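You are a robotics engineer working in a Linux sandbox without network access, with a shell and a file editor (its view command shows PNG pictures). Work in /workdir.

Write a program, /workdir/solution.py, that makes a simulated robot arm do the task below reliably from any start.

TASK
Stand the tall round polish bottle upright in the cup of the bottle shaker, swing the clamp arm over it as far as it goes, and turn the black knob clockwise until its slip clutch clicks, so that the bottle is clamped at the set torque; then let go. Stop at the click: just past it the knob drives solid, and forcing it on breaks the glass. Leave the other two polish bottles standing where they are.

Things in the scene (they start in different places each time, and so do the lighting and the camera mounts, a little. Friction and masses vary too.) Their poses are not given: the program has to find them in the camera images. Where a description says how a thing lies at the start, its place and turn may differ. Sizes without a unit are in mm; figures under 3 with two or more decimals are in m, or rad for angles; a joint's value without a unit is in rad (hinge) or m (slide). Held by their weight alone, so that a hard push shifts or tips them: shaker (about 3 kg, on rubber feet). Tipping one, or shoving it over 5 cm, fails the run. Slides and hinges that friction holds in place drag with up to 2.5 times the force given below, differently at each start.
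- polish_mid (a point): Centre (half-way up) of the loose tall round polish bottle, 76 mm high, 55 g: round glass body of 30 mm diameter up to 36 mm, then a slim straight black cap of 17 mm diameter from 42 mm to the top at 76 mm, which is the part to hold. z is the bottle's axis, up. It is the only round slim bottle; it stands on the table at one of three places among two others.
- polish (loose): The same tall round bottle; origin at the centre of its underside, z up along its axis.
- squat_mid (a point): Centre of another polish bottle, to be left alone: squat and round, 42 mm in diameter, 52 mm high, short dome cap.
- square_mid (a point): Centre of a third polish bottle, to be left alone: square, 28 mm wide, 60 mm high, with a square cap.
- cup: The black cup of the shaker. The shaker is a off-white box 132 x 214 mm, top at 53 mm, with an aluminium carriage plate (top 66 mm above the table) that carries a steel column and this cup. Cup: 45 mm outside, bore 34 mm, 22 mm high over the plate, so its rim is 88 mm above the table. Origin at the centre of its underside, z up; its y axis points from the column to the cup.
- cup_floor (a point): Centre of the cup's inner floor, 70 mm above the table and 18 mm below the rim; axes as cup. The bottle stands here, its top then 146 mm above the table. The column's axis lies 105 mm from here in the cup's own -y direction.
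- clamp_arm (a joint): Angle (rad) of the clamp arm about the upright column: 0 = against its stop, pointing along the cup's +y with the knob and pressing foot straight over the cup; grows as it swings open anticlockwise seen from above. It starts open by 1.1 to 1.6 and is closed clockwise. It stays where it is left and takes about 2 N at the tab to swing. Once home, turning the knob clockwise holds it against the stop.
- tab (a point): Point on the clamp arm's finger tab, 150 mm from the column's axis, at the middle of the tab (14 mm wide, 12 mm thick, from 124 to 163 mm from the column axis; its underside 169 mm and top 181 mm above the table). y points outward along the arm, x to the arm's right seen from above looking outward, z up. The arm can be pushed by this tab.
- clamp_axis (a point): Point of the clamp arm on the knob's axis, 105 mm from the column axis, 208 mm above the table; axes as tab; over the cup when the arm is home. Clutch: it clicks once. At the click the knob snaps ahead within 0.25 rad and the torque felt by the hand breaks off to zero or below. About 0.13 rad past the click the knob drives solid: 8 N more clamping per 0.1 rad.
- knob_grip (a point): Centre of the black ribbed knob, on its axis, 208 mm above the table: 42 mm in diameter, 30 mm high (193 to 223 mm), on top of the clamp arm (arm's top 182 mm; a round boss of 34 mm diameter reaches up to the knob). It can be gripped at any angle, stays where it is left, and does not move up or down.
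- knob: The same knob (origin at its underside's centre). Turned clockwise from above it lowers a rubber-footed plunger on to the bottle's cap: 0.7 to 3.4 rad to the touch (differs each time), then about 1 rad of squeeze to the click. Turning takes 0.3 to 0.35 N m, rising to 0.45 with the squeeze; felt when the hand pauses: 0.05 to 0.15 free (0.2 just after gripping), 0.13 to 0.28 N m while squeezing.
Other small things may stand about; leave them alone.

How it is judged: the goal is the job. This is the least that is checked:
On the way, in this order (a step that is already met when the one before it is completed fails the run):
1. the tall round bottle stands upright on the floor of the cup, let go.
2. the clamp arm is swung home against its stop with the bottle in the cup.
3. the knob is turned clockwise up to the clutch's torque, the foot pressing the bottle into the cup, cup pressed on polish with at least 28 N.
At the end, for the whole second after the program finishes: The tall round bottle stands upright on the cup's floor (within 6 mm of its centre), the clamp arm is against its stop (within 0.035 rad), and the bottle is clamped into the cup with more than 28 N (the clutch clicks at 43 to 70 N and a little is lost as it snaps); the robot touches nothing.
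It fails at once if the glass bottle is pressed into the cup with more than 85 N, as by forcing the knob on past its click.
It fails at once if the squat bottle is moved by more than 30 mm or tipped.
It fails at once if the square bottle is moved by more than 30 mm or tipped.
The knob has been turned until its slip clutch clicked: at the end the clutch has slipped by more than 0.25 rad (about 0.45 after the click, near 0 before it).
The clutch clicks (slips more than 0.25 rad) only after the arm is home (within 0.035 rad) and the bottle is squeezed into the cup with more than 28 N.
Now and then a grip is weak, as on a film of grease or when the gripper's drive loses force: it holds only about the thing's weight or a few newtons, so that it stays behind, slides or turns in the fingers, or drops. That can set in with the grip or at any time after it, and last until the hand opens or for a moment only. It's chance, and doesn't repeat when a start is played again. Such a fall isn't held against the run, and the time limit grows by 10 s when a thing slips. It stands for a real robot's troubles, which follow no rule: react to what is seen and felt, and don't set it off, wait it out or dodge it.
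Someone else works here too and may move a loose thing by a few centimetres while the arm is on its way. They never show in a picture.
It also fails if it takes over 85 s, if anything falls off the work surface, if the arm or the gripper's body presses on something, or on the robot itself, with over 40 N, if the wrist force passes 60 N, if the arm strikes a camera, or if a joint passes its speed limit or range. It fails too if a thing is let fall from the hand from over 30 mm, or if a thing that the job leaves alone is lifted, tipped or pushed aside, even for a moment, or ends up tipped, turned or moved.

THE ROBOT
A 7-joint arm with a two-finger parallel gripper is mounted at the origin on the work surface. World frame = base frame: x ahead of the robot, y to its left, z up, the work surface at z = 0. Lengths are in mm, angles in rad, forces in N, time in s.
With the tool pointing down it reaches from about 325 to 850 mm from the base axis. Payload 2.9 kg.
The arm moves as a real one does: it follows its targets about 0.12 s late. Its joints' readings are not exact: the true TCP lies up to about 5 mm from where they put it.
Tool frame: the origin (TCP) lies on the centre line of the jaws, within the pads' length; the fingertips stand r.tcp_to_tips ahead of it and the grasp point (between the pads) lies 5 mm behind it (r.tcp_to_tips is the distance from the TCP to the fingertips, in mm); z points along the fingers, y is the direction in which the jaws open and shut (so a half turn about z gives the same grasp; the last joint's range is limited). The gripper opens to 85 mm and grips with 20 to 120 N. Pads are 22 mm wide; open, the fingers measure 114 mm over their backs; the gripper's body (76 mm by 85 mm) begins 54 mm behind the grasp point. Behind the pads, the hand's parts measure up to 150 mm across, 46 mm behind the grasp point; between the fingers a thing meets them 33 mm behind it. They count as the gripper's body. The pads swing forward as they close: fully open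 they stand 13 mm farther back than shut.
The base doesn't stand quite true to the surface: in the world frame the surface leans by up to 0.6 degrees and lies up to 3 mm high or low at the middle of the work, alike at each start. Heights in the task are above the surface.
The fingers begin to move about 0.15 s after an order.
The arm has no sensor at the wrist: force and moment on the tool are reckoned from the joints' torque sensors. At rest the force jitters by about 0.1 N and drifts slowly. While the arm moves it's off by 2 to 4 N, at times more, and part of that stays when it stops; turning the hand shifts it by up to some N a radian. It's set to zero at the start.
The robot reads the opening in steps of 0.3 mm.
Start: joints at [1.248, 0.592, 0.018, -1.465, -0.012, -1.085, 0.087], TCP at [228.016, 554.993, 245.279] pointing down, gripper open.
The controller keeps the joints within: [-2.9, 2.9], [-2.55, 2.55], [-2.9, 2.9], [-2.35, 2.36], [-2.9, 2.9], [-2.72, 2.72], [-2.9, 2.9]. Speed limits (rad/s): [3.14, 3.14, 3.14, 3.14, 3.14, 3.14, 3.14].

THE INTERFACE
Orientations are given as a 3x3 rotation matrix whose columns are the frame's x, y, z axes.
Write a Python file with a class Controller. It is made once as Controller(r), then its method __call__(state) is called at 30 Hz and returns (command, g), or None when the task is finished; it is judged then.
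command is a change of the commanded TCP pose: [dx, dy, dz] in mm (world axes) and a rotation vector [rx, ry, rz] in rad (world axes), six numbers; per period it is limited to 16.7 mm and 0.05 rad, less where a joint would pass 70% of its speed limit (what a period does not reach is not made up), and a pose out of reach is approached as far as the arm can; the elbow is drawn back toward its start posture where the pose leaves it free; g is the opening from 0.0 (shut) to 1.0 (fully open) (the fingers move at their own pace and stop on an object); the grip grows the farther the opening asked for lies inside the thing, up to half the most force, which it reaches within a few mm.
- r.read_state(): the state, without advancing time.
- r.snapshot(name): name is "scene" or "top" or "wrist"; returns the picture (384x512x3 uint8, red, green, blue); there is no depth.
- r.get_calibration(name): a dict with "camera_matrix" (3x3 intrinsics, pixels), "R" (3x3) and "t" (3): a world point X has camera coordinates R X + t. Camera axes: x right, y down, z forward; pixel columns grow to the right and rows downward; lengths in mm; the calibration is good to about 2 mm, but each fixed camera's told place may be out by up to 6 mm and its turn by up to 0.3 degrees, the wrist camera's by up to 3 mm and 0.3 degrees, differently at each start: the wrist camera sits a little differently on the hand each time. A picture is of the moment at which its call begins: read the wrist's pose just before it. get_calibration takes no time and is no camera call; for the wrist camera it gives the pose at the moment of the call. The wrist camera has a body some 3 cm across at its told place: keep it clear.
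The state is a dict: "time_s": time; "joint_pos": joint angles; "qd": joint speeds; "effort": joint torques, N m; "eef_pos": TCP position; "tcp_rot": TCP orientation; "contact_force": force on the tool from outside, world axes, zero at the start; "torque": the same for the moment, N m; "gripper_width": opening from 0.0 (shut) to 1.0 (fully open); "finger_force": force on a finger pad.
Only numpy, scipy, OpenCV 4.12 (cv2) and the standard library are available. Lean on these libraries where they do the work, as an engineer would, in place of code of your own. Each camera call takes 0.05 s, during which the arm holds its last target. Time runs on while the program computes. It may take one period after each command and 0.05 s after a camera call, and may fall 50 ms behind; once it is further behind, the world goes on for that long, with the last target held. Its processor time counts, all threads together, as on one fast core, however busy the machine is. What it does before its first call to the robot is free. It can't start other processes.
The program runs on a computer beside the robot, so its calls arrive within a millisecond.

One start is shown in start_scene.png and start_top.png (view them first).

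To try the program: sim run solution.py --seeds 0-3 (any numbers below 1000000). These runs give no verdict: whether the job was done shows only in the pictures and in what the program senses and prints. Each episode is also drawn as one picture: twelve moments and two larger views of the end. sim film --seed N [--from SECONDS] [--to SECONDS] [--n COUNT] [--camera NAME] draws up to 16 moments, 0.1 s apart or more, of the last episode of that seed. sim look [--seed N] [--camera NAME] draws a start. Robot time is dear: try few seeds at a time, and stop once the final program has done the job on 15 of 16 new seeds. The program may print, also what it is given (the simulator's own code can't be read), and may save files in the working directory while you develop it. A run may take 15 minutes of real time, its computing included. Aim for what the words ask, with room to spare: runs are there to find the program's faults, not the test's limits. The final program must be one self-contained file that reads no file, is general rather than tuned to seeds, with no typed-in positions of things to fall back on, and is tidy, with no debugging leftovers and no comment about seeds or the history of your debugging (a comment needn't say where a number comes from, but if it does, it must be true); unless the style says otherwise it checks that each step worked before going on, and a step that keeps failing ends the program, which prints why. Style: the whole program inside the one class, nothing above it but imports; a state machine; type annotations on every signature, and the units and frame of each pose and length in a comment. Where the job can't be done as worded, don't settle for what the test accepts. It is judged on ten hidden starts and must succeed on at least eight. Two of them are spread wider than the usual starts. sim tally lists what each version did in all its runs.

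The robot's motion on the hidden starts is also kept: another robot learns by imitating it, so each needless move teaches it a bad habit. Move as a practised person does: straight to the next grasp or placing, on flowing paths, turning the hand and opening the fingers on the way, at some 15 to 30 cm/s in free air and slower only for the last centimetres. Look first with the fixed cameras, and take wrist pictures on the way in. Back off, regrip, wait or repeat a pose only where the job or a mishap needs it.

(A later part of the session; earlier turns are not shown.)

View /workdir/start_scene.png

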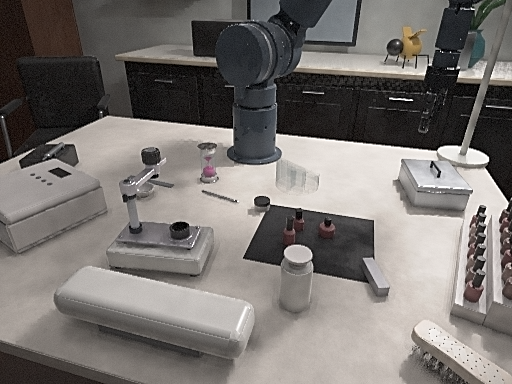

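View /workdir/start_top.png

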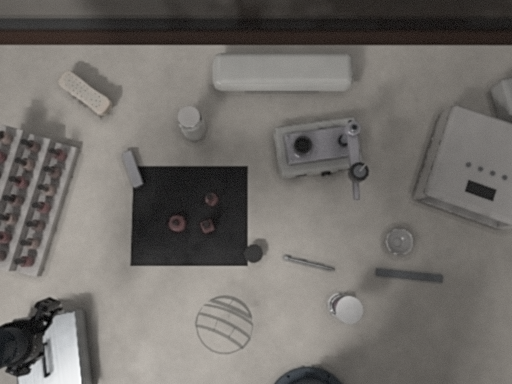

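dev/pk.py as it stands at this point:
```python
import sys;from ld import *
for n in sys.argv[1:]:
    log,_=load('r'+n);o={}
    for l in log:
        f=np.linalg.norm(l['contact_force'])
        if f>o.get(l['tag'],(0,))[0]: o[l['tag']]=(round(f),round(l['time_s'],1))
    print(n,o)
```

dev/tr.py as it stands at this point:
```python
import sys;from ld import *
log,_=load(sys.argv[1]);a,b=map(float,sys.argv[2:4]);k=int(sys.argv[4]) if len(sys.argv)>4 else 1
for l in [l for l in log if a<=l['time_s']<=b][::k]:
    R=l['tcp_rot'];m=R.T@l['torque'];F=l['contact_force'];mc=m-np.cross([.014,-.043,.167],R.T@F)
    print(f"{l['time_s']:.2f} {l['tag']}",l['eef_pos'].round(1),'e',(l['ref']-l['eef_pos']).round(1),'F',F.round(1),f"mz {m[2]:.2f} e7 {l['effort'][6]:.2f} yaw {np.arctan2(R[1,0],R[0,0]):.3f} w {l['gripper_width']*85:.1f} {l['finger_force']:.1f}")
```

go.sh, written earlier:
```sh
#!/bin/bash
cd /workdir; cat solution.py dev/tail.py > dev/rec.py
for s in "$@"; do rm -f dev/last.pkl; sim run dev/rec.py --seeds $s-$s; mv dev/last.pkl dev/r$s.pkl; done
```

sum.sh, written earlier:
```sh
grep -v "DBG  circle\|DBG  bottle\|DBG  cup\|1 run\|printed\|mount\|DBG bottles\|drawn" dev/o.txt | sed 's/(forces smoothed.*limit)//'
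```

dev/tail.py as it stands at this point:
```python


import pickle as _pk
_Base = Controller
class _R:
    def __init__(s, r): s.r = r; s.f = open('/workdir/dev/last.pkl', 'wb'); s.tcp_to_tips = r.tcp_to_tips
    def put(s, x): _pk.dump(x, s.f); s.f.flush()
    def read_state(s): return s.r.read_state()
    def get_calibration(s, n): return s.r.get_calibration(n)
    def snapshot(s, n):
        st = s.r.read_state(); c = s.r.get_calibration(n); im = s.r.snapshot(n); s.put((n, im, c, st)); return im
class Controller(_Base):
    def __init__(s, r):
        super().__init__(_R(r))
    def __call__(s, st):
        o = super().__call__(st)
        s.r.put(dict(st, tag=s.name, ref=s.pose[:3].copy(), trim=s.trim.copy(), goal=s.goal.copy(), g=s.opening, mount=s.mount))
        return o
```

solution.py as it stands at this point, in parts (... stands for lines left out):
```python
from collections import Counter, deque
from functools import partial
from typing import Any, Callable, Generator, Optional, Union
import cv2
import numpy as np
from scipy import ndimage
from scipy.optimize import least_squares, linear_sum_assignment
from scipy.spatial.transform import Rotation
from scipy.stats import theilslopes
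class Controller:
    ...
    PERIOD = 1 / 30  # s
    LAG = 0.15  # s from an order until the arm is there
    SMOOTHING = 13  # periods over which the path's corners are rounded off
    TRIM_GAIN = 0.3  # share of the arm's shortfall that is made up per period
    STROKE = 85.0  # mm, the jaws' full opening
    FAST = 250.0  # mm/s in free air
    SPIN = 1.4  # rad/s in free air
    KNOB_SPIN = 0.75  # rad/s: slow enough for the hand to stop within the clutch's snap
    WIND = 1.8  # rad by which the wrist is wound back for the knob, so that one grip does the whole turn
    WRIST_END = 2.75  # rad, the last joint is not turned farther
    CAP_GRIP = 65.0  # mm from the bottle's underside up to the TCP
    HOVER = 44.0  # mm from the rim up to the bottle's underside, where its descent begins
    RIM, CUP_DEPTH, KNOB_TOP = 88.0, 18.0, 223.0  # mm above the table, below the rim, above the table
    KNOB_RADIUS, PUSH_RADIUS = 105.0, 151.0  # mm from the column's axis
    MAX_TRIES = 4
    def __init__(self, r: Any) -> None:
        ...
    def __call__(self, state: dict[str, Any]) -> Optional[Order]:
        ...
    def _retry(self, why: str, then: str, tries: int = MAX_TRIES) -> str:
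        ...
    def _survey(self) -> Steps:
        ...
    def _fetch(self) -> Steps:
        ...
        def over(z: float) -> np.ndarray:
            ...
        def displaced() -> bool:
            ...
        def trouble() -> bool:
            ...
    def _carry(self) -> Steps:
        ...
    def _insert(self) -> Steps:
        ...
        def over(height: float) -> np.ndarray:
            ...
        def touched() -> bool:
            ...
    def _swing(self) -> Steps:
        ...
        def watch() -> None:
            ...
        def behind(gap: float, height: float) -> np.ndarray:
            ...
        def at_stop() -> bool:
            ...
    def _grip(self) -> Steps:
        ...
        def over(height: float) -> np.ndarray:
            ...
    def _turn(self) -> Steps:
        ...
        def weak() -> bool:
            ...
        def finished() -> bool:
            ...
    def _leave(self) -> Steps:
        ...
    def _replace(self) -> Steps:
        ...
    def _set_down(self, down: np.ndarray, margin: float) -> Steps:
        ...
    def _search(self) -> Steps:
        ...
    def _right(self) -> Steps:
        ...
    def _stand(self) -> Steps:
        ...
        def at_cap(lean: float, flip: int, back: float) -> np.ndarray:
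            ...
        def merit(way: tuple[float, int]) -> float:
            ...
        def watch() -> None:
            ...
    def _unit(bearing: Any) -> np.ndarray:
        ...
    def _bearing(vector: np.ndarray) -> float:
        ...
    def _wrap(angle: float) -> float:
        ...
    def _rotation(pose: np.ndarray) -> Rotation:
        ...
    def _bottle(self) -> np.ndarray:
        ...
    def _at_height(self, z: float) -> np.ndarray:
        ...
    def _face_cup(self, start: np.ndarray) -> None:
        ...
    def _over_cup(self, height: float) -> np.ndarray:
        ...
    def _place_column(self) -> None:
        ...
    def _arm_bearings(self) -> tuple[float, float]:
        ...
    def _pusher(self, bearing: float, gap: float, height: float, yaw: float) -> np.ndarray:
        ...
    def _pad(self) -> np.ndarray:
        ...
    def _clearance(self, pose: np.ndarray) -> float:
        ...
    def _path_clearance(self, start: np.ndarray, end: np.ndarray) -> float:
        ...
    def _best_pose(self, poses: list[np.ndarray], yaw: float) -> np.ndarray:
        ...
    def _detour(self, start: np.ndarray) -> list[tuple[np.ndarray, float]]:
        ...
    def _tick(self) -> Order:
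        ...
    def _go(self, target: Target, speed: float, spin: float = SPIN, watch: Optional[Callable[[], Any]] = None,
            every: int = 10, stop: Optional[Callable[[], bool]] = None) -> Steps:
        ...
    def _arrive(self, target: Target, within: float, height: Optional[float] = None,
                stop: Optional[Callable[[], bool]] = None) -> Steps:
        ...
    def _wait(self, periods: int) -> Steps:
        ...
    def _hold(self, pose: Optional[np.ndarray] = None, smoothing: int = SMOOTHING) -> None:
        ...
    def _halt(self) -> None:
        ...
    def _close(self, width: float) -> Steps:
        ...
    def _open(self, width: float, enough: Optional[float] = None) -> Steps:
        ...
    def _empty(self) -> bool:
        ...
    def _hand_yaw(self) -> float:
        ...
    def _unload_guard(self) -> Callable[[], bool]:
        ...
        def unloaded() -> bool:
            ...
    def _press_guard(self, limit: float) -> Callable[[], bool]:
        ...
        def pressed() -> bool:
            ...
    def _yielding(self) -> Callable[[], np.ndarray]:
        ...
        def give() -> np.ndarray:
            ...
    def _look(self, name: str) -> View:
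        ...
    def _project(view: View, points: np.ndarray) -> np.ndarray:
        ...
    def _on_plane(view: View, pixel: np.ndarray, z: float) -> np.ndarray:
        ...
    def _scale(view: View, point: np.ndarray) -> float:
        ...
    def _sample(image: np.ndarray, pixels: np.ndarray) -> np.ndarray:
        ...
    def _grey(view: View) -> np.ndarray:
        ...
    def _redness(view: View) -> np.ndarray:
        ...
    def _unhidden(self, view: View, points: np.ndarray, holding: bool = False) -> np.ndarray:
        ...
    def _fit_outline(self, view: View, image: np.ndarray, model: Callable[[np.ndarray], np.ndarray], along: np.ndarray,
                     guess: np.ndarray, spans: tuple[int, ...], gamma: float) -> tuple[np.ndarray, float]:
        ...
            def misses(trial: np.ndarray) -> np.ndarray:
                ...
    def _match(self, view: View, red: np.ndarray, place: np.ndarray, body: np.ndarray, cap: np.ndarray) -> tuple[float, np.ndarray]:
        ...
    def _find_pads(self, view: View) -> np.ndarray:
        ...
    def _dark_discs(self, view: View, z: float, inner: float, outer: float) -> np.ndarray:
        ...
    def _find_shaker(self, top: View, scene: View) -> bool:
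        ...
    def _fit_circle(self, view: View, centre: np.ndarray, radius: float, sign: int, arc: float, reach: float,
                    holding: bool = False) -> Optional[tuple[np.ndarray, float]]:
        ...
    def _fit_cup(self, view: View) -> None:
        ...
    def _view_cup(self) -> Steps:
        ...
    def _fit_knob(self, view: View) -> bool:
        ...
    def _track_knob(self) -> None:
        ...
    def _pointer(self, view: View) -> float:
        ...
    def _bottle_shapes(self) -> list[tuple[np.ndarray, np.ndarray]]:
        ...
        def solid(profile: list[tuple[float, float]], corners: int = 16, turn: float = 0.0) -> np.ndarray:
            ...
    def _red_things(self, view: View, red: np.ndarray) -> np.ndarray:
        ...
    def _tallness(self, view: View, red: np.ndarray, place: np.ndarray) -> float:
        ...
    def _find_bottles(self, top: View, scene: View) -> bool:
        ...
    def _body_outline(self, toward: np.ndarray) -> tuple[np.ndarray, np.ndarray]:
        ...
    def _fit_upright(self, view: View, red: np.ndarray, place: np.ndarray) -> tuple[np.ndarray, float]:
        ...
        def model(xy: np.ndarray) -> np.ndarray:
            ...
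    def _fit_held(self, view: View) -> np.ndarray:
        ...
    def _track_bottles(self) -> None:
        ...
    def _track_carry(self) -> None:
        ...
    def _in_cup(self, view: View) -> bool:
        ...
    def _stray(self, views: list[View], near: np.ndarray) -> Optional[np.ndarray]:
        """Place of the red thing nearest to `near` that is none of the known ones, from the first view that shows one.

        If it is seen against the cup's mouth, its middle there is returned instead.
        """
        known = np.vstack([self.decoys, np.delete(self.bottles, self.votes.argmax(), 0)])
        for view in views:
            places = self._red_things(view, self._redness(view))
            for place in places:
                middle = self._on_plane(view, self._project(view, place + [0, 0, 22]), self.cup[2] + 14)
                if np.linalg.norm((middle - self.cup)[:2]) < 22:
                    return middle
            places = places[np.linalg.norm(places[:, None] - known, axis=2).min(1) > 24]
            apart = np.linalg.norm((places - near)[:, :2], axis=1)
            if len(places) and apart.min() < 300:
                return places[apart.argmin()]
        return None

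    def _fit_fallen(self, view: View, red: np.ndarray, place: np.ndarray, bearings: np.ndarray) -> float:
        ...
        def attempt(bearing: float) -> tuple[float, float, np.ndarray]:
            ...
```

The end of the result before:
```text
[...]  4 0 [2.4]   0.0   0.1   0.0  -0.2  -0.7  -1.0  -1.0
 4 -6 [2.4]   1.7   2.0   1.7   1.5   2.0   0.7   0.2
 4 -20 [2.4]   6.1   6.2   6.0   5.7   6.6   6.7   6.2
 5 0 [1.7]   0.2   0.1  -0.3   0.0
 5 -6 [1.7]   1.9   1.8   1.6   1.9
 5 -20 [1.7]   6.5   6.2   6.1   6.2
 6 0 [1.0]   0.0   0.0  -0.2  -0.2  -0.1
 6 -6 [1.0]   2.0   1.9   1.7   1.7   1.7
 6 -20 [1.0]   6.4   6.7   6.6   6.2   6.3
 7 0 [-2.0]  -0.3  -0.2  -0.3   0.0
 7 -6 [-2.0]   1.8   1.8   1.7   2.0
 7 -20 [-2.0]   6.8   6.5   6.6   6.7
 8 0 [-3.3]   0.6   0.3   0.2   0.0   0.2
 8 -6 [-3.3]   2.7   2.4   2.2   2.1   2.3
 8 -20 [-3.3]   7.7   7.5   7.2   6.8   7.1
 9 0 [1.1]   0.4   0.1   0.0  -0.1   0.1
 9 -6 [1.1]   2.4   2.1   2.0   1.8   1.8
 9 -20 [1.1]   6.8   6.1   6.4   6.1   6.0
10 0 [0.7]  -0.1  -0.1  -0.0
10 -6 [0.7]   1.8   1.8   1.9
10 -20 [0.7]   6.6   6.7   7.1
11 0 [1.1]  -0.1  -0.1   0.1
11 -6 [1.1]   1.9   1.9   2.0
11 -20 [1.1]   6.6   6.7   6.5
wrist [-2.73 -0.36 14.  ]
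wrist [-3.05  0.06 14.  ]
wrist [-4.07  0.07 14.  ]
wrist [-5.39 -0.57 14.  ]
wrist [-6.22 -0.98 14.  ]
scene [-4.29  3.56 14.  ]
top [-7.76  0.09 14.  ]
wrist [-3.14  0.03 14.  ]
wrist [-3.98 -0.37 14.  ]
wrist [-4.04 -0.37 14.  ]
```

```bash
cd /workdir && python3 - <<'E'
s=open('solution.py').read()
l='''            places = places[np.linalg.norm(places[:, None] - known, axis=2).min(1) > 24]
'''
s=s.replace(l,'').replace('''            for place in places:
                middle = self._on_plane(view, self._pro''',l+'''            for place in places:
                middle = self._on_plane(view, self._pro''')
open('solution.py','w').write(s)
t=open('dev/tail.py').read()
t=t.replace('''        super().__init__(_R(r))
''','''        super().__init__(_R(r))
        s.faults = open('/workdir/dev/faults').read().split(); s.t0 = 0; s.nm = ''; s.until = 0; s.gg = 0; s.mem = None
    def fire(s, dur=0, g=0):
        print('FAULT', s.faults.pop(0), round(s.state['time_s'], 1)); s.until = s.state['time_s'] + dur; s.gg = g
''').replace('''        o = super().__call__(st)
''','''        o = super().__call__(st)
        t = st['time_s']
        if s.name != s.nm: s.nm, s.t0 = s.name, t
        f = s.faults[0] if s.faults and t > s.until + .7 else ''; dt = t - s.t0
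        if f == 'stay' and s.name == 'carry': s.fire(.7, .3)
        if f.startswith('drop') and s.name == 'carry' and dt > float(f[4:]): s.fire(.5, .25)
        if f == 'shift' and s.name == 'carry' and dt > .3: s.held = s.held + [2.5, 0, 0]; s.fire()
        if f == 'aslant' and s.name == 'insert':
            if s.mem is None: s.mem = s.cup.copy(); s.cup = s.cup + [3.2, 1, 0]
            if dt > .8 and st['contact_force'][2] > 4.5: s.cup = s.mem; s.fire(.2, .3); s.held = s.held + [0, 0, 14]
        if f == 'early' and s.name == 'swing' and st['finger_force'] > .5 and abs(s._wrap(s._bearing(s._pad() - s.column) - s._arm_bearings()[0])) < .4:
            s.fire(); s.state = dict(st, finger_force=7.); o = next(s.steps)
        if f.startswith('weak') and s.name == 'turn' and dt > float(f[4:]): s.fire(.9, (st['gripper_width'] * 85 + .6) / 85)
        if o is not None and t < s.until: o = (o[0], s.gg)
''')
open('dev/tail.py','w').write(t)
E
echo stay shift aslant early weak1.6 > dev/faults; dev/go.sh 10 > dev/o.txt; sh dev/sum.sh; python3 dev/pk.py 10; echo drop0.75 > dev/faults;  dev/go.sh 11 > dev/o.txt; sh dev/sum.sh; python3 dev/pk.py 11; ls -t pics | head -2
```

```text
seed 10: ran (44.53 s, 0.12 s of it while the program computed)
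  peaks : {'wrist_N': 30.52, 'joint_speed': 0.3}
    DBG shaker [602.5 -65.   88. ] [ 485.  -122.5  223. ] 1.3283225 (1.3534178392629084, 2.6983764314632737)
    FAULT stay 4.0
    5.0 s: the bottle slipped out; trying again
    DBG search [398.1530001  168.01399265   0.        ] 0.8981809616088867 0.7528464198112488 [0. 0. 0.] 0.0
    FAULT shift 8.4
    DBG  held 2.5 [ 3.5  0.  64.7]
    DBG  held 2.5 [ 3.5  0.  64.7]
    DBG  held 2.6 [ 3.5  0.  64.7]
    10.2 s: the bottle has shifted in the fingers; trying again
    DBG search [396.72702391 168.20162226   0.        ] 0.8951101899147034 0.7573661208152771 [0. 0. 0.] 0.0
    DBG  held 0.2 [ 0.2 -0.  64.9]
    DBG  held 0.2 [ 0.2 -0.  64.9]
    DBG  held 0.0 [ 0.2 -0.  64.9]
    DBG floor [-0.1 -0.3  2.1] [610.5 -62.3  88.2] [-2.3 -1.4  9.9] [0. 0.]
    21.8 s: the bottle touched the rim
    FAULT aslant 21.8
    DBG  held 1.1 [ 0.2  0.  78.9]
    25.8 s: the bottle slipped out; trying again
    DBG  in cup 0.87 [-1.4 -0.1  0. ]
    DBG at cup [ 2.20256645  5.46400578 14.        ]
    FAULT early 30.7
    DBG stop True 1.37 42.2 1.34 1.39
    DBG home 0.227
    32.2 s: the clamp arm is not home; trying again
    DBG stop True 1.32 2.8 1.34 0.23
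    DBG home 0.019
    FAULT weak1.6 38.4
    DBG turned 3.84 True snap 0.181 ahead 0.191 q7 1.75
    done: the clutch clicked after 3.8 rad
10 {'fetch': (5, 1.9), 'carry': (5, 4.8), 'search': (4, 5.6), 'replace': (33, 15.2), 'insert': (15, 21.9), 'swing': (10, 34.8), 'grip': (10, 34.9), 'turn': (16, 37.8), 'leave': (4, 42.8), 'end': (3, 43.2)}
seed 11: ran (71.13 s, 0.07 s of it while the program computed)
  peaks : {'wrist_N': 37.19, 'joint_speed': 0.7}
    DBG shaker [637.5 -77.5  88. ] [ 525. -115.  223.] 1.976259 (1.2924863398133954, 2.492607422569682)
    FAULT drop0.75 4.8
    5.5 s: the bottle slipped out; trying again
    DBG search [507.77841541 153.6056258    0.        ] 0.7310168743133545 0.9642627239227295 [494.96817984 136.90694372  15.        ] 0.9203981633974483
    DBG search [412.80459319 173.56277859   0.        ] 0.9046961069107056 0.7653642892837524 [495.10386339 139.79883747  15.        ] 0.9203981633974483
    DBG  held 0.1 [-0.4  0.  65.8]
    DBG  held 0.1 [-0.4  0.  65.8]
    DBG  held 0.1 [-0.4  0.  65.8]
    DBG floor [-1.   1.5 -0.8] [648.6 -80.4  88.9] [-1.5  0.2  7. ] [0. 0.]
    23.7 s: the bottle touched the rim
    DBG  held 1.6 [-0.4  0.  65.8]
    DBG floor [-1.1  0.8 -0.7] [648.6 -80.4  88.9] [-0.6  0.7  5.5] [ 0.   -0.75]
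    26.4 s: the bottle touched the rim
    DBG  held 1.7 [-0.4  0.  65.8]
    27.0 s: the bottle has shifted in the fingers; trying again
    DBG search [410.80982281 172.46999451   0.        ] 0.900748074054718 0.7643145322799683 [495.10386339 139.79883747  15.        ] 0.9203981633974483
    DBG  held 2.3 [-0.1  0.  64.9]
    DBG  held 2.4 [-0.1  0.  64.9]
    DBG  held 2.4 [-0.1  0.  64.9]
    37.9 s: the bottle has shifted in the fingers; trying again
    DBG search [412.42854192 176.01764551   0.        ] 0.9095748662948608 0.7618939876556396 [495.10386339 139.79883747  15.        ] 0.9203981633974483
    DBG  held 0.1 [-0.  0. 65.]
    DBG  held 0.2 [-0.  0. 65.]
    DBG  held 0.3 [-0.  0. 65.]
    DBG floor [-1.   1.4  2.9] [648.  -82.1  87.8] [0.6 1.6 7. ] [0. 0.]
    49.2 s: the bottle touched the rim
    DBG  held 1.5 [-0.  0. 65.]
    DBG floor [-0.2  1.6  2.9] [648.  -82.1  87.8] [-2.   0.9  8.4] [ 0.75 -0.25]
    51.7 s: the bottle touched the rim
    DBG  held 1.7 [-0.  0. 65.]
    DBG floor [-0.8  0.4  2.9] [648.  -82.1  87.8] [0.8 2.3 6.6] [ 0.25 -1.  ]
    54.3 s: the bottle touched the rim
    DBG  held 1.1 [-0.  0. 65.]
    DBG floor [ -1.9   6.3 -15.1] [648.  -82.1  87.8] [-1.5 -4.2 11.9] [-1.  4.]
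    DBG  in cup 0.91 [-2.8  2.9  0. ]
    DBG stop True 1.83 4.9 1.29 1.2
    63.6 s: the knob was not seen over the cup; trying again
    DBG home 0.036
    DBG turned 1.74 True snap 0.207 ahead 0.209 q7 -0.28
    done: the clutch clicked after 1.7 rad
11 {'fetch': (5, 44.3), 'carry': (5, 20.9), 'search': (5, 6.2), 'stand': (51, 14.7), 'insert': (29, 24.0), 'replace': (42, 32.4), 'swing': (16, 60.8), 'grip': (9, 62.6), 'turn': (20, 66.6), 'leave': (3, 68.8), 'end': (3, 69.8)}
film_33_11.png
film_32_10.png
```

View /workdir/pics/film_33_11.png

```bash
cd /workdir && grep -n "circle\|DBG  cup" dev/o.txt | cut -c1-110; python3 dev/tr.py r11 13.2 15.6 2 | cut -c1-130;  python3 dev/tr.py r11 29.5 32.9 3 | cut -c1-130; python3 dev/tr.py r11 21.3 24.3 3 | cut -c1-130
```

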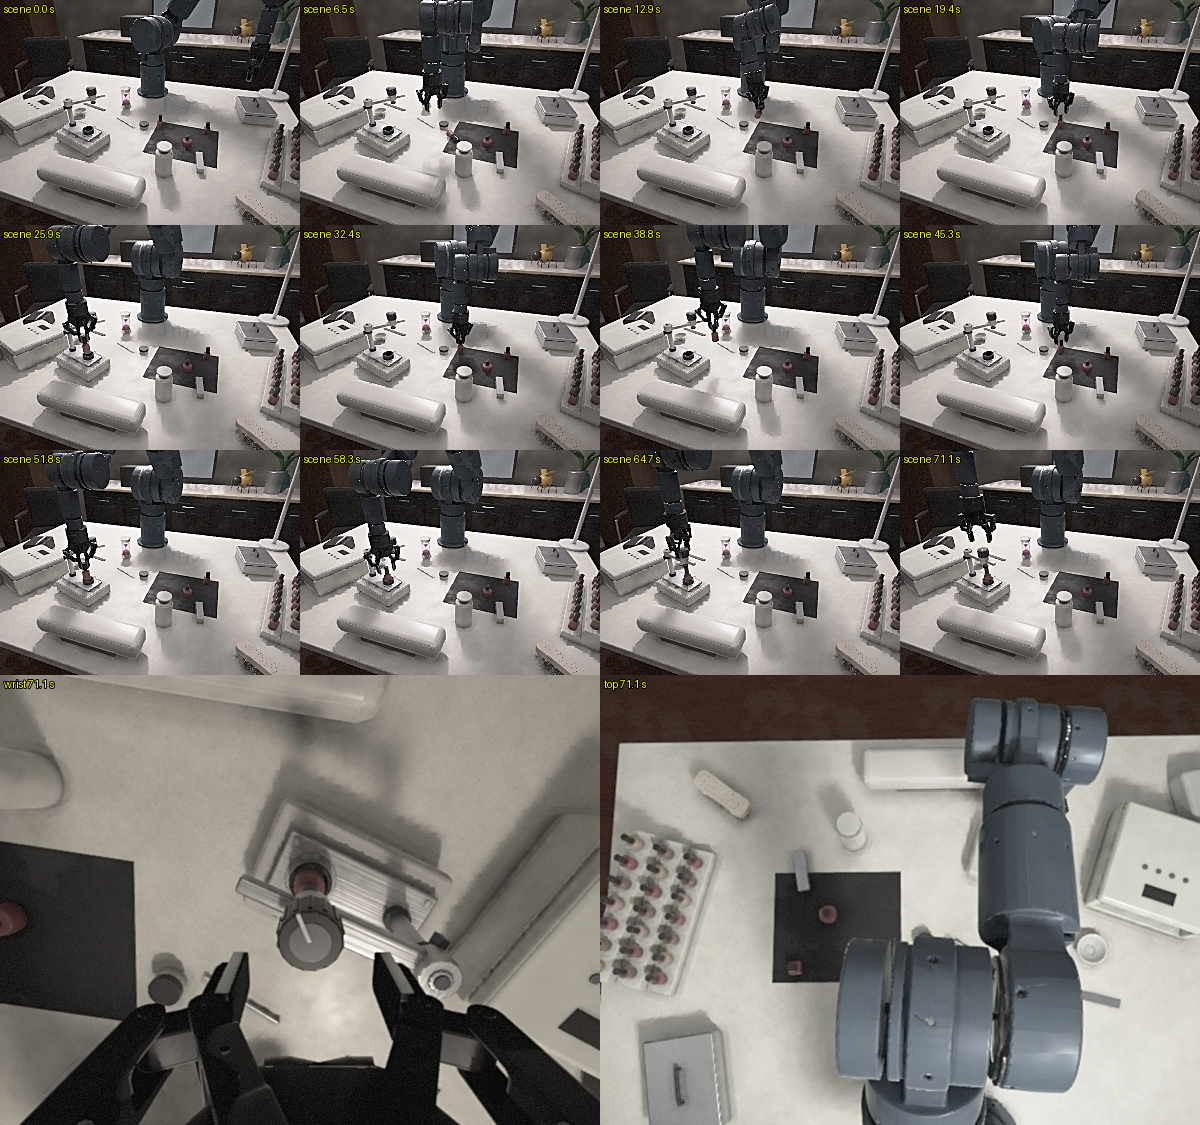

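```text
24:    DBG  circle 22.25 [648.3 -83.6  85.8] 0.62 [547.1  21.6 183.2]
25:    DBG  circle 22.25 [648.1 -81.1  89.4] 0.67 [575.   -8.3 188.5]
26:    DBG  cup [648.2 -81.9  88. ]
29:    DBG  circle 22.25 [649.4 -76.1  99.2] 0.71 [608.5 -44.6 194.8]
30:    DBG  cup [648.6 -80.4  88.9]
50:    DBG  circle 22.25 [648.  -83.   86.8] 0.92 [548.   23.7 180.8]
51:    DBG  cup [648.  -81.8  88. ]
52:    DBG  circle 22.25 [648.2 -83.   86.6] 0.75 [576.5  -5.4 185.7]
53:    DBG  cup [648.1 -82.2  87.8]
56:    DBG  circle 22.25 [648.5 -78.4  94. ] 0.65 [610.8 -41.1 191.9]
68:    DBG  circle 22.25 [647.9 -82.5  87.4] 0.6 [547.5  25.6 180. ]
69:    DBG  circle 22.25 [648.  -81.6  88.5] 0.71 [575.7  -4.  184.8]
70:    DBG  cup [648.  -82.1  87.8]
73:    DBG  circle 22.25 [648.8 -79.8  92. ] 0.65 [609.7 -40.1 191. ]
92:    DBG  circle 13.0 [ 530.2 -114.7  223.3] 0.48 [562.8 -95.8 247.4]
93:    DBG  circle 13.0 [ 532.8 -114.8  223.7] 0.67 [ 436.7 -125.2  239.9]
95:    DBG  circle 13.0 [645.6 -80.1 227. ] 0.58 [599.2 -43.7 250. ]
96:    DBG  circle 13.0 [645.7 -81.3 224. ] 0.71 [632.4 -69.8 246.7]
98:    DBG  circle 13.0 [644.7 -79.8 225. ] 0.96 [642.1 -78.5 244.5]
100:    DBG  circle 13.0 [643.9 -79.5 224.6] 0.88 [646.2 -83.1 221. ]
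101:    DBG  circle 13.0 [644.2 -79.2 225.9] 0.81 [644.7 -82.4 212.5]
102:    DBG  circle 13.0 [640.4 -80.2 219.4] 0.98 [641.8 -79.6 212.9]
103:    DBG  circle 13.0 [640.  -80.1 219.6] 0.98 [642.6 -76.4 211.4]
106:    DBG  circle 13.0 [641.4 -79.9 219. ] 0.98 [640.9 -79.6 262.6]
13.22 stand [438.  167.6 137.5] e [-21.3  -0.9  -2.8] F [-1.6 -1.3 -1.2] mz -0.07 e7 -1.36 yaw 0.907 w 14.8 58.5
13.29 stand [438.4 165.  137.6] e [-23.6   1.3  -6.4] F [-1.2 -1.9  0.2] mz -0.09 e7 -1.31 yaw 0.911 w 14.8 58.5
13.36 stand [435.6 167.6 136.9] e [-21.5  -1.5 -11.3] F [-0.5 -0.6 -0.8] mz 0.02 e7 -1.42 yaw 0.917 w 14.8 58.5
13.43 stand [433.3 168.  134.8] e [-19.4  -1.9 -16.1] F [ 1.  -0.4 -0.4] mz 0.06 e7 -1.44 yaw 0.918 w 14.8 58.5
13.49 stand [431.7 167.1 130.3] e [-17.8  -1.  -18.8] F [ 0.4 -1.3  1.5] mz 0.01 e7 -1.24 yaw 0.916 w 14.8 58.5
13.56 stand [427.8 165.  122.8] e [-13.9   1.1 -18.7] F [-0.7 -1.3 -0.6] mz -0.05 e7 -1.08 yaw 0.908 w 14.8 58.5
13.62 stand [423.2 163.1 113.7] e [ -9.3   3.  -17. ] F [-1. -2. -0.] mz 0.07 e7 -1.14 yaw 0.899 w 14.8 58.5
13.69 stand [422.1 163.2 106.1] e [ -8.2   2.9 -16.5] F [-0.5 -1.1  0.2] mz -0.00 e7 -1.01 yaw 0.896 w 14.8 58.5
13.76 stand [421.6 164.   98.7] e [ -7.7   2.2 -15.6] F [-2.  -1.1  0.4] mz -0.07 e7 -0.92 yaw 0.895 w 14.8 58.5
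13.82 stand [420.9 164.8  91.7] e [ -7.1   1.3 -13.5] F [-2.5 -1.2 -0.1] mz -0.10 e7 -0.82 yaw 0.895 w 14.8 58.5
13.89 stand [419.9 165.5  85.1] e [-6.   0.6 -9.7] F [ 0.2 -1.4 -0.8] mz 0.03 e7 -0.88 yaw 0.894 w 14.8 58.5
13.96 stand [418.6 166.   79.6] e [-4.8  0.1 -5.3] F [-0.3 -1.7 -0.3] mz 0.03 e7 -0.80 yaw 0.894 w 14.8 58.5
14.03 stand [417.3 166.4  75.9] e [-3.4 -0.3 -1.8] F [-0.5 -0.3  0.2] mz -0.00 e7 -0.74 yaw 0.894 w 14.8 58.5
14.09 stand [416.1 166.7  74.2] e [-2.3 -0.6 -0.1] F [ 0.1 -1.5  0.9] mz 0.07 e7 -0.69 yaw 0.894 w 14.8 58.5
14.16 stand [415.7 166.8  74.1] e [-1.8 -0.7  0. ] F [-0.3 -1.7  0.7] mz 0.05 e7 1.06 yaw 0.899 w 14.8 58.5
14.22 stand [416.2 166.8  74.8] e [-2.3 -0.7 -0.7] F [-0.7 -0.3  0.8] mz -0.01 e7 0.86 yaw 0.897 w 14.8 58.5
14.29 stand [417.  166.8  75.3] e [-3.1 -0.7 -1.2] F [-2.  -0.3  0.7] mz -0.08 e7 0.89 yaw 0.893 w 14.8 58.5
14.36 stand [417.2 166.9  74.5] e [-3.3 -0.8 -0.4] F [-1.2 -0.5  0.1] mz -0.05 e7 0.88 yaw 0.894 w 14.8 58.5
14.43 stand [416.7 167.4  73. ] e [-2.8 -1.3  1.1] F [-0.7 -2.7 -1.3] mz 0.00 e7 -2.00 yaw 0.900 w 14.8 58.5
14.49 stand [418.8 169.7  75.1] e [-4.9 -3.6 -1. ] F [-2.3 -0.8 -0.2] mz -0.02 e7 -0.86 yaw 0.917 w 14.8 58.5
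14.56 stand [421.  168.7  75.7] e [-7.1 -2.6 -1.6] F [ 2.5 -2.5 -0.2] mz -0.01 e7 -0.75 yaw 0.892 w 14.8 58.5
14.62 stand [413.1 168.1  70.7] e [ 0.8 -2.   3.4] F [-0.8 -0.6  1.5] mz 0.07 e7 -0.86 yaw 0.877 w 14.8 58.5
14.69 stand [409.4 167.   65.1] e [ 4.5 -0.9  9. ] F [ -2.9 -10.5  49.9] mz -0.08 e7 -0.64 yaw 0.874 w 14.8 63.1
14.76 stand [410.  168.1  65.1] e [ 3.9 -2.   9. ] F [-2.5 -5.6 27.8] mz -0.02 e7 -0.67 yaw 0.876 w 14.8 60.9
14.82 stand [410.8 168.9  65.2] e [ 3.  -2.8  8.9] F [-6.  -1.4 17.7] mz 0.07 e7 1.13 yaw 0.879 w 14.8 60.2
14.89 stand [412.8 168.1  65.6] e [ 1.1 -2.   8.5] F [-2.  -0.5 -1.7] mz -0.12 e7 0.95 yaw 0.873 w 14.8 58.5
14.96 stand [414.3 167.9  67.5] e [-0.4 -1.8  6.6] F [-1.1 -1.8 -1. ] mz -0.05 e7 0.89 yaw 0.875 w 14.8 58.5
15.03 stand [414.4 168.6  68.9] e [-0.5 -2.5  5.2] F [-1.4 -1.1 -3.3] mz -0.05 e7 0.83 yaw 0.875 w 14.8 58.5
15.09 stand [414.7 167.3  71. ] e [-0.8 -1.2  3.1] F [-1.3 -0.7 -1.3] mz -0.07 e7 0.87 yaw 0.879 w 14.8 58.5
15.16 stand [414.8 165.9  71.9] e [-0.9  0.3  1.9] F [-1.4 -0.2 -0.8] mz -0.06 e7 0.87 yaw 0.880 w 14.8 58.6
15.22 stand [414.9 165.1  72.2] e [-1.  1.  1.] F [-1.4 -0.1 -1.1] mz -0.08 e7 0.87 yaw 0.881 w 14.8 58.6
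15.29 stand [414.8 164.7  72. ] e [-0.9  1.4  0.3] F [-0.8 -0.2 -1. ] mz -0.03 e7 0.72 yaw 0.880 w 14.8 58.6
15.36 stand [415.  164.2  72.1] e [-1.1  1.9 -0.8] F [-0.9 -0.1 -0.5] mz -0.05 e7 0.55 yaw 0.880 w 14.8 58.6
15.43 stand [414.9 163.7  72. ] e [-1.   2.4 -1.9] F [-1.1  0.  -1.1] mz -0.05 e7 0.08 yaw 0.880 w 14.8 58.6
15.49 stand [414.6 163.2  72. ] e [-0.7  2.9 -3. ] F [-1.5  0.1 -0.8] mz -0.08 e7 -0.91 yaw 0.882 w 14.8 58.6
15.56 stand [414.9 162.8  71.7] e [-1.   3.3 -3.9] F [-0.7 -0.3 -1.3] mz -0.05 e7 -0.80 yaw 0.886 w 14.8 58.6
29.51 replace [410.7 172.2 142.7] e [  1.   -0.2 -13.3] F [-0.2 -1.1  1.7] mz 0.02 e7 -0.85 yaw 0.800 w 15.1 58.6
29.61 replace [410.6 172.1 132. ] e [  1.1  -0.1 -13.6] F [-1.5 -0.8  1.2] mz -0.06 e7 -0.75 yaw 0.801 w 15.1 58.6
29.71 replace [410.6 172.  121.6] e [  1.    0.1 -13.2] F [0.3 0.6 0.8] mz 0.00 e7 -0.86 yaw 0.801 w 15.1 58.6
29.81 replace [410.6 171.7 111.6] e [ 1.1  0.3 -9.5] F [ 0.7 -0.9  1.9] mz 0.05 e7 -0.86 yaw 0.801 w 15.1 58.6
29.91 replace [410.2 171.5 103.6] e [ 1.5  0.5 -3.7] F [-0.6 -0.   0.6] mz -0.04 e7 -0.78 yaw 0.802 w 15.1 58.6
30.01 replace [410.1 172.7  99.6] e [ 1.6 -0.6 -0.2] F [-0.4  1.1  1.5] mz -0.04 e7 -0.78 yaw 0.804 w 15.1 58.6
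30.11 replace [410.2 172.   99.2] e [ 1.5  0.1 -0.7] F [-1.3  0.1  1.6] mz -0.06 e7 -0.77 yaw 0.803 w 15.1 58.6
30.21 replace [410.2 171.5  99.1] e [ 1.4  0.5 -2.2] F [-1.9  0.1  0.8] mz -0.09 e7 -0.76 yaw 0.802 w 15.1 58.6
30.31 replace [409.8 171.3  98. ] e [ 1.9  0.7 -2.7] F [-1.3 -0.5  1.6] mz -0.04 e7 -0.78 yaw 0.802 w 15.1 58.6
30.41 replace [411.  171.7  95.7] e [ 0.7  0.3 -2.1] F [0.1 0.4 1.6] mz 0.00 e7 -0.82 yaw 0.802 w 15.1 58.6
30.51 replace [413. 173.  94.] e [-1.4 -0.9 -2.2] F [-0.9 -0.   1.1] mz -0.05 e7 -0.77 yaw 0.802 w 15.1 58.6
30.61 replace [413.4 173.4  92.5] e [-1.7 -1.3 -2.3] F [-0.1  0.   1.7] mz 0.01 e7 -0.85 yaw 0.802 w 15.1 58.6
30.71 replace [414.3 174.1  91.5] e [-2.6 -2.  -3. ] F [-0.3  0.2  0.4] mz -0.02 e7 -0.82 yaw 0.803 w 15.1 58.6
30.81 replace [415.2 174.8  90.3] e [-3.6 -2.7 -3.6] F [-0.9 -0.4  2.1] mz -0.03 e7 -0.81 yaw 0.804 w 15.1 58.6
30.91 replace [416.  174.1  89. ] e [-4.3 -2.  -3.9] F [ 0.2 -0.8  1.8] mz -0.02 e7 -0.79 yaw 0.803 w 15.1 58.6
31.01 replace [412.2 171.1  86.2] e [-0.5  1.  -2.9] F [-0.1 -0.3  0.4] mz 0.01 e7 -0.83 yaw 0.801 w 15.1 58.6
31.11 replace [410.  169.4  83.8] e [ 1.7  2.7 -2.2] F [0.2 1.  0.8] mz -0.01 e7 -0.80 yaw 0.799 w 15.1 58.6
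31.21 replace [409.8 169.1  81.9] e [ 1.9  2.9 -2. ] F [-0.1  0.1  0.9] mz -0.01 e7 -0.80 yaw 0.798 w 15.1 58.6
31.31 replace [408.9 168.6  79.8] e [ 2.7  3.5 -1.5] F [-0.4 -0.3  0.9] mz -0.02 e7 -0.63 yaw 0.796 w 15.1 58.6
31.41 replace [407.6 168.6  77.8] e [ 4.1  3.4 -1.3] F [0.2 0.7 0.2] mz 0.00 e7 -0.19 yaw 0.797 w 15.1 58.6
31.51 replace [409.8 171.5  76.9] e [ 1.8  0.5 -2. ] F [-0.8  0.1  0.4] mz -0.03 e7 0.53 yaw 0.800 w 15.1 58.6
31.61 replace [412.9 174.   76.2] e [-1.2 -1.9 -3. ] F [ 0.8 -0.6  0.5] mz 0.04 e7 0.53 yaw 0.802 w 15.1 58.6
31.71 replace [413.3 174.2  74.6] e [-1.6 -2.1 -3.1] F [ 0.  -0.8  1.4] mz 0.03 e7 -0.46 yaw 0.800 w 15.1 58.6
31.81 replace [414.4 174.8  73.2] e [-2.7 -2.8 -3.4] F [ 0.6 -1.6  0.5] mz 0.07 e7 -0.96 yaw 0.801 w 15.1 58.6
31.91 replace [415.5 175.4  71.8] e [-3.8 -3.4 -3.8] F [-1.  -1.5  2.1] mz -0.01 e7 -0.81 yaw 0.802 w 15.1 58.6
32.01 replace [414.4 174.9  69.8] e [-2.7 -2.8 -3.5] F [0.5 0.3 0.6] mz 0.00 e7 -0.84 yaw 0.804 w 15.1 58.6
32.11 replace [410.3 172.8  67. ] e [ 1.4 -0.7 -2.4] F [ 0.6 -1.7  1.3] mz 0.10 e7 -0.91 yaw 0.805 w 15.1 58.6
32.21 replace [409. 172.  65.] e [ 2.6  0.  -2.1] F [-0.1  0.3  0.4] mz 0.01 e7 -0.85 yaw 0.806 w 15.1 58.6
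32.31 replace [409.  170.5  63.2] e [ 2.7  1.6 -1.9] F [-0.6 -1.3  1.1] mz -0.00 e7 -0.81 yaw 0.804 w 15.1 58.6
32.41 replace [409.4 170.   62.7] e [-0.2  0.1  0.1] F [-5.5  4.1 41.8] mz 0.01 e7 -0.82 yaw 0.803 w 15.1 62.9
32.51 replace [409.4 169.9  62.6] e [-0.3  0.3  0.2] F [-1.5  2.6 12. ] mz -0.01 e7 -0.79 yaw 0.803 w 16.6 10.9
32.61 replace [408.7 168.6  61.6] e [0.4 1.6 1.3] F [-0.2  0.3  2.8] mz -0.03 e7 -0.76 yaw 0.801 w 30.8 0.0
32.71 search [408.7 168.3  61.7] e [0.5 1.8 1.4] F [0.  0.2 1.1] mz 0.02 e7 -0.65 yaw 0.801 w 45.6 0.0
32.81 search [409.2 168.2  62.2] e [-0.1  2.   4.6] F [-0.5  0.9  1.1] mz -0.04 e7 -0.23 yaw 0.799 w 48.0 0.0
21.31 carry [475.4 100.7 168.7] e [ 24.8 -26.6   0. ] F [-0.5 -1.  -0.2] mz -0.02 e7 -0.86 yaw 0.795 w 15.1 58.5
21.41 carry [492.3  82.4 172.8] e [ 24.6 -26.7  -0.6] F [-0.6  0.2  1.2] mz -0.04 e7 -0.83 yaw 0.795 w 15.1 58.5
21.51 carry [508.7  64.2 175.9] e [ 24.9 -26.7  -0.1] F [-1.5  0.   0.1] mz -0.08 e7 -0.80 yaw 0.795 w 15.1 58.5
21.61 carry [525.1  45.9 178.9] e [ 25.1 -26.8   0.4] F [-0.6  1.3 -0.2] mz -0.07 e7 -0.79 yaw 0.795 w 15.1 58.5
21.71 carry [541.6  27.7 182.1] e [ 25.3 -26.8   0.7] F [-1.3  1.2 -0.3] mz -0.08 e7 -0.77 yaw 0.795 w 15.1 58.5
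21.86 carry [564.    1.5 186.2] e [ 19.5 -19.    0.2] F [-0.7 -1.5 -0.9] mz -0.10 e7 -0.76 yaw 0.791 w 15.1 58.5
21.96 carry [575.   -8.3 188.5] e [ 25.2 -27.5   1.4] F [-2.6  2.1  0.2] mz -0.10 e7 -0.75 yaw 0.797 w 15.1 58.5
22.11 carry [594.8 -32.  192. ] e [ 22.2 -21.7   1.2] F [-2.  -0.3  0.2] mz -0.01 e7 -0.86 yaw 0.793 w 15.1 58.5
22.21 carry [608.5 -44.6 194.8] e [ 24.8 -24.5   0.8] F [-1.2  1.3  0. ] mz -0.03 e7 -0.79 yaw 0.797 w 15.1 58.5
22.36 carry [628.8 -67.2 197.2] e [ 15.5 -11.1  -2.2] F [-1.7 -0.9 -0.5] mz -0.02 e7 -0.80 yaw 0.793 w 15.1 58.5
22.51 insert [642.  -77.9 196.8] e [ 6.4 -2.9 -6.1] F [-1.5 -0.4  0.2] mz -0.06 e7 -0.76 yaw 0.794 w 15.1 58.5
22.61 insert [649.2 -80.1 193.1] e [-0.3 -0.4 -8.4] F [-0.2 -0.5  1.1] mz -0.03 e7 -0.26 yaw 0.799 w 15.1 58.5
22.71 insert [649.  -80.1 185. ] e [-0.1 -0.  -6. ] F [-1.3  0.   0.6] mz -0.03 e7 1.03 yaw 0.803 w 15.1 58.5
22.81 insert [651.5 -79.1 180.8] e [-2.6 -1.  -7. ] F [0.7 0.3 2. ] mz 0.01 e7 0.82 yaw 0.804 w 15.1 58.5
22.91 insert [652.7 -79.6 175.2] e [-3.8 -0.5 -5.5] F [ 0.5 -1.8  1.3] mz 0.05 e7 0.77 yaw 0.803 w 15.1 58.5
23.01 insert [650.4 -79.9 169.1] e [-1.5 -0.2 -2. ] F [-1.  -0.6  1.6] mz -0.03 e7 0.85 yaw 0.802 w 15.1 58.5
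23.11 insert [649.5 -80.2 165.2] e [-0.5  0.1  0.1] F [ 1.9 -1.2  0.4] mz 0.13 e7 0.69 yaw 0.802 w 15.1 58.5
23.21 insert [649.5 -80.4 163.1] e [-0.5  0.3  0.5] F [-0.4 -1.1  1.9] mz -0.00 e7 0.82 yaw 0.801 w 15.1 58.5
23.31 insert [649.3 -80.4 161. ] e [-0.4  0.3  0.9] F [-0.4 -0.6  0.6] mz -0.01 e7 0.83 yaw 0.801 w 15.1 58.5
23.41 insert [649.1 -80.3 159.1] e [-0.2  0.2  1.1] F [-0.8  0.9  0.1] mz -0.06 e7 0.88 yaw 0.801 w 15.1 58.5
23.51 insert [649.  -80.2 157.2] e [-0.   0.1  1.4] F [-1.  -0.   1.3] mz -0.05 e7 0.89 yaw 0.801 w 15.1 58.5
23.61 insert [649.  -80.2 155.6] e [-0.   0.1  1.3] F [-0.8  0.2  1. ] mz -0.04 e7 0.87 yaw 0.801 w 15.1 58.5
23.71 insert [649.  -80.2 154.1] e [-0.   0.1  1.2] F [-0.7  0.4  4.2] mz -0.02 e7 0.84 yaw 0.801 w 15.1 58.8
23.81 insert [649.  -80.3 153.6] e [-0.   0.1  0.8] F [-4.   1.3 15. ] mz -0.03 e7 0.85 yaw 0.801 w 15.1 60.0
23.91 insert [649.  -80.5 153.3] e [-0.   0.3  4.8] F [-5.6  2.4 22.8] mz -0.04 e7 0.87 yaw 0.801 w 15.1 60.8
24.01 insert [649.3 -80.6 153.1] e [-0.3  0.4 13.3] F [-7.9  3.  27.9] mz -0.05 e7 0.88 yaw 0.801 w 15.1 61.3
24.11 insert [649.5 -80.2 153.6] e [-0.5 -0.  24.2] F [-1.6  0.2  0.5] mz -0.00 e7 0.82 yaw 0.800 w 15.1 58.4
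24.21 insert [645.6 -79.5 160.6] e [ 3.4 -0.8 28.2] F [ 0.7 -0.1 -1.6] mz 0.04 e7 0.78 yaw 0.801 w 15.1 58.6
```

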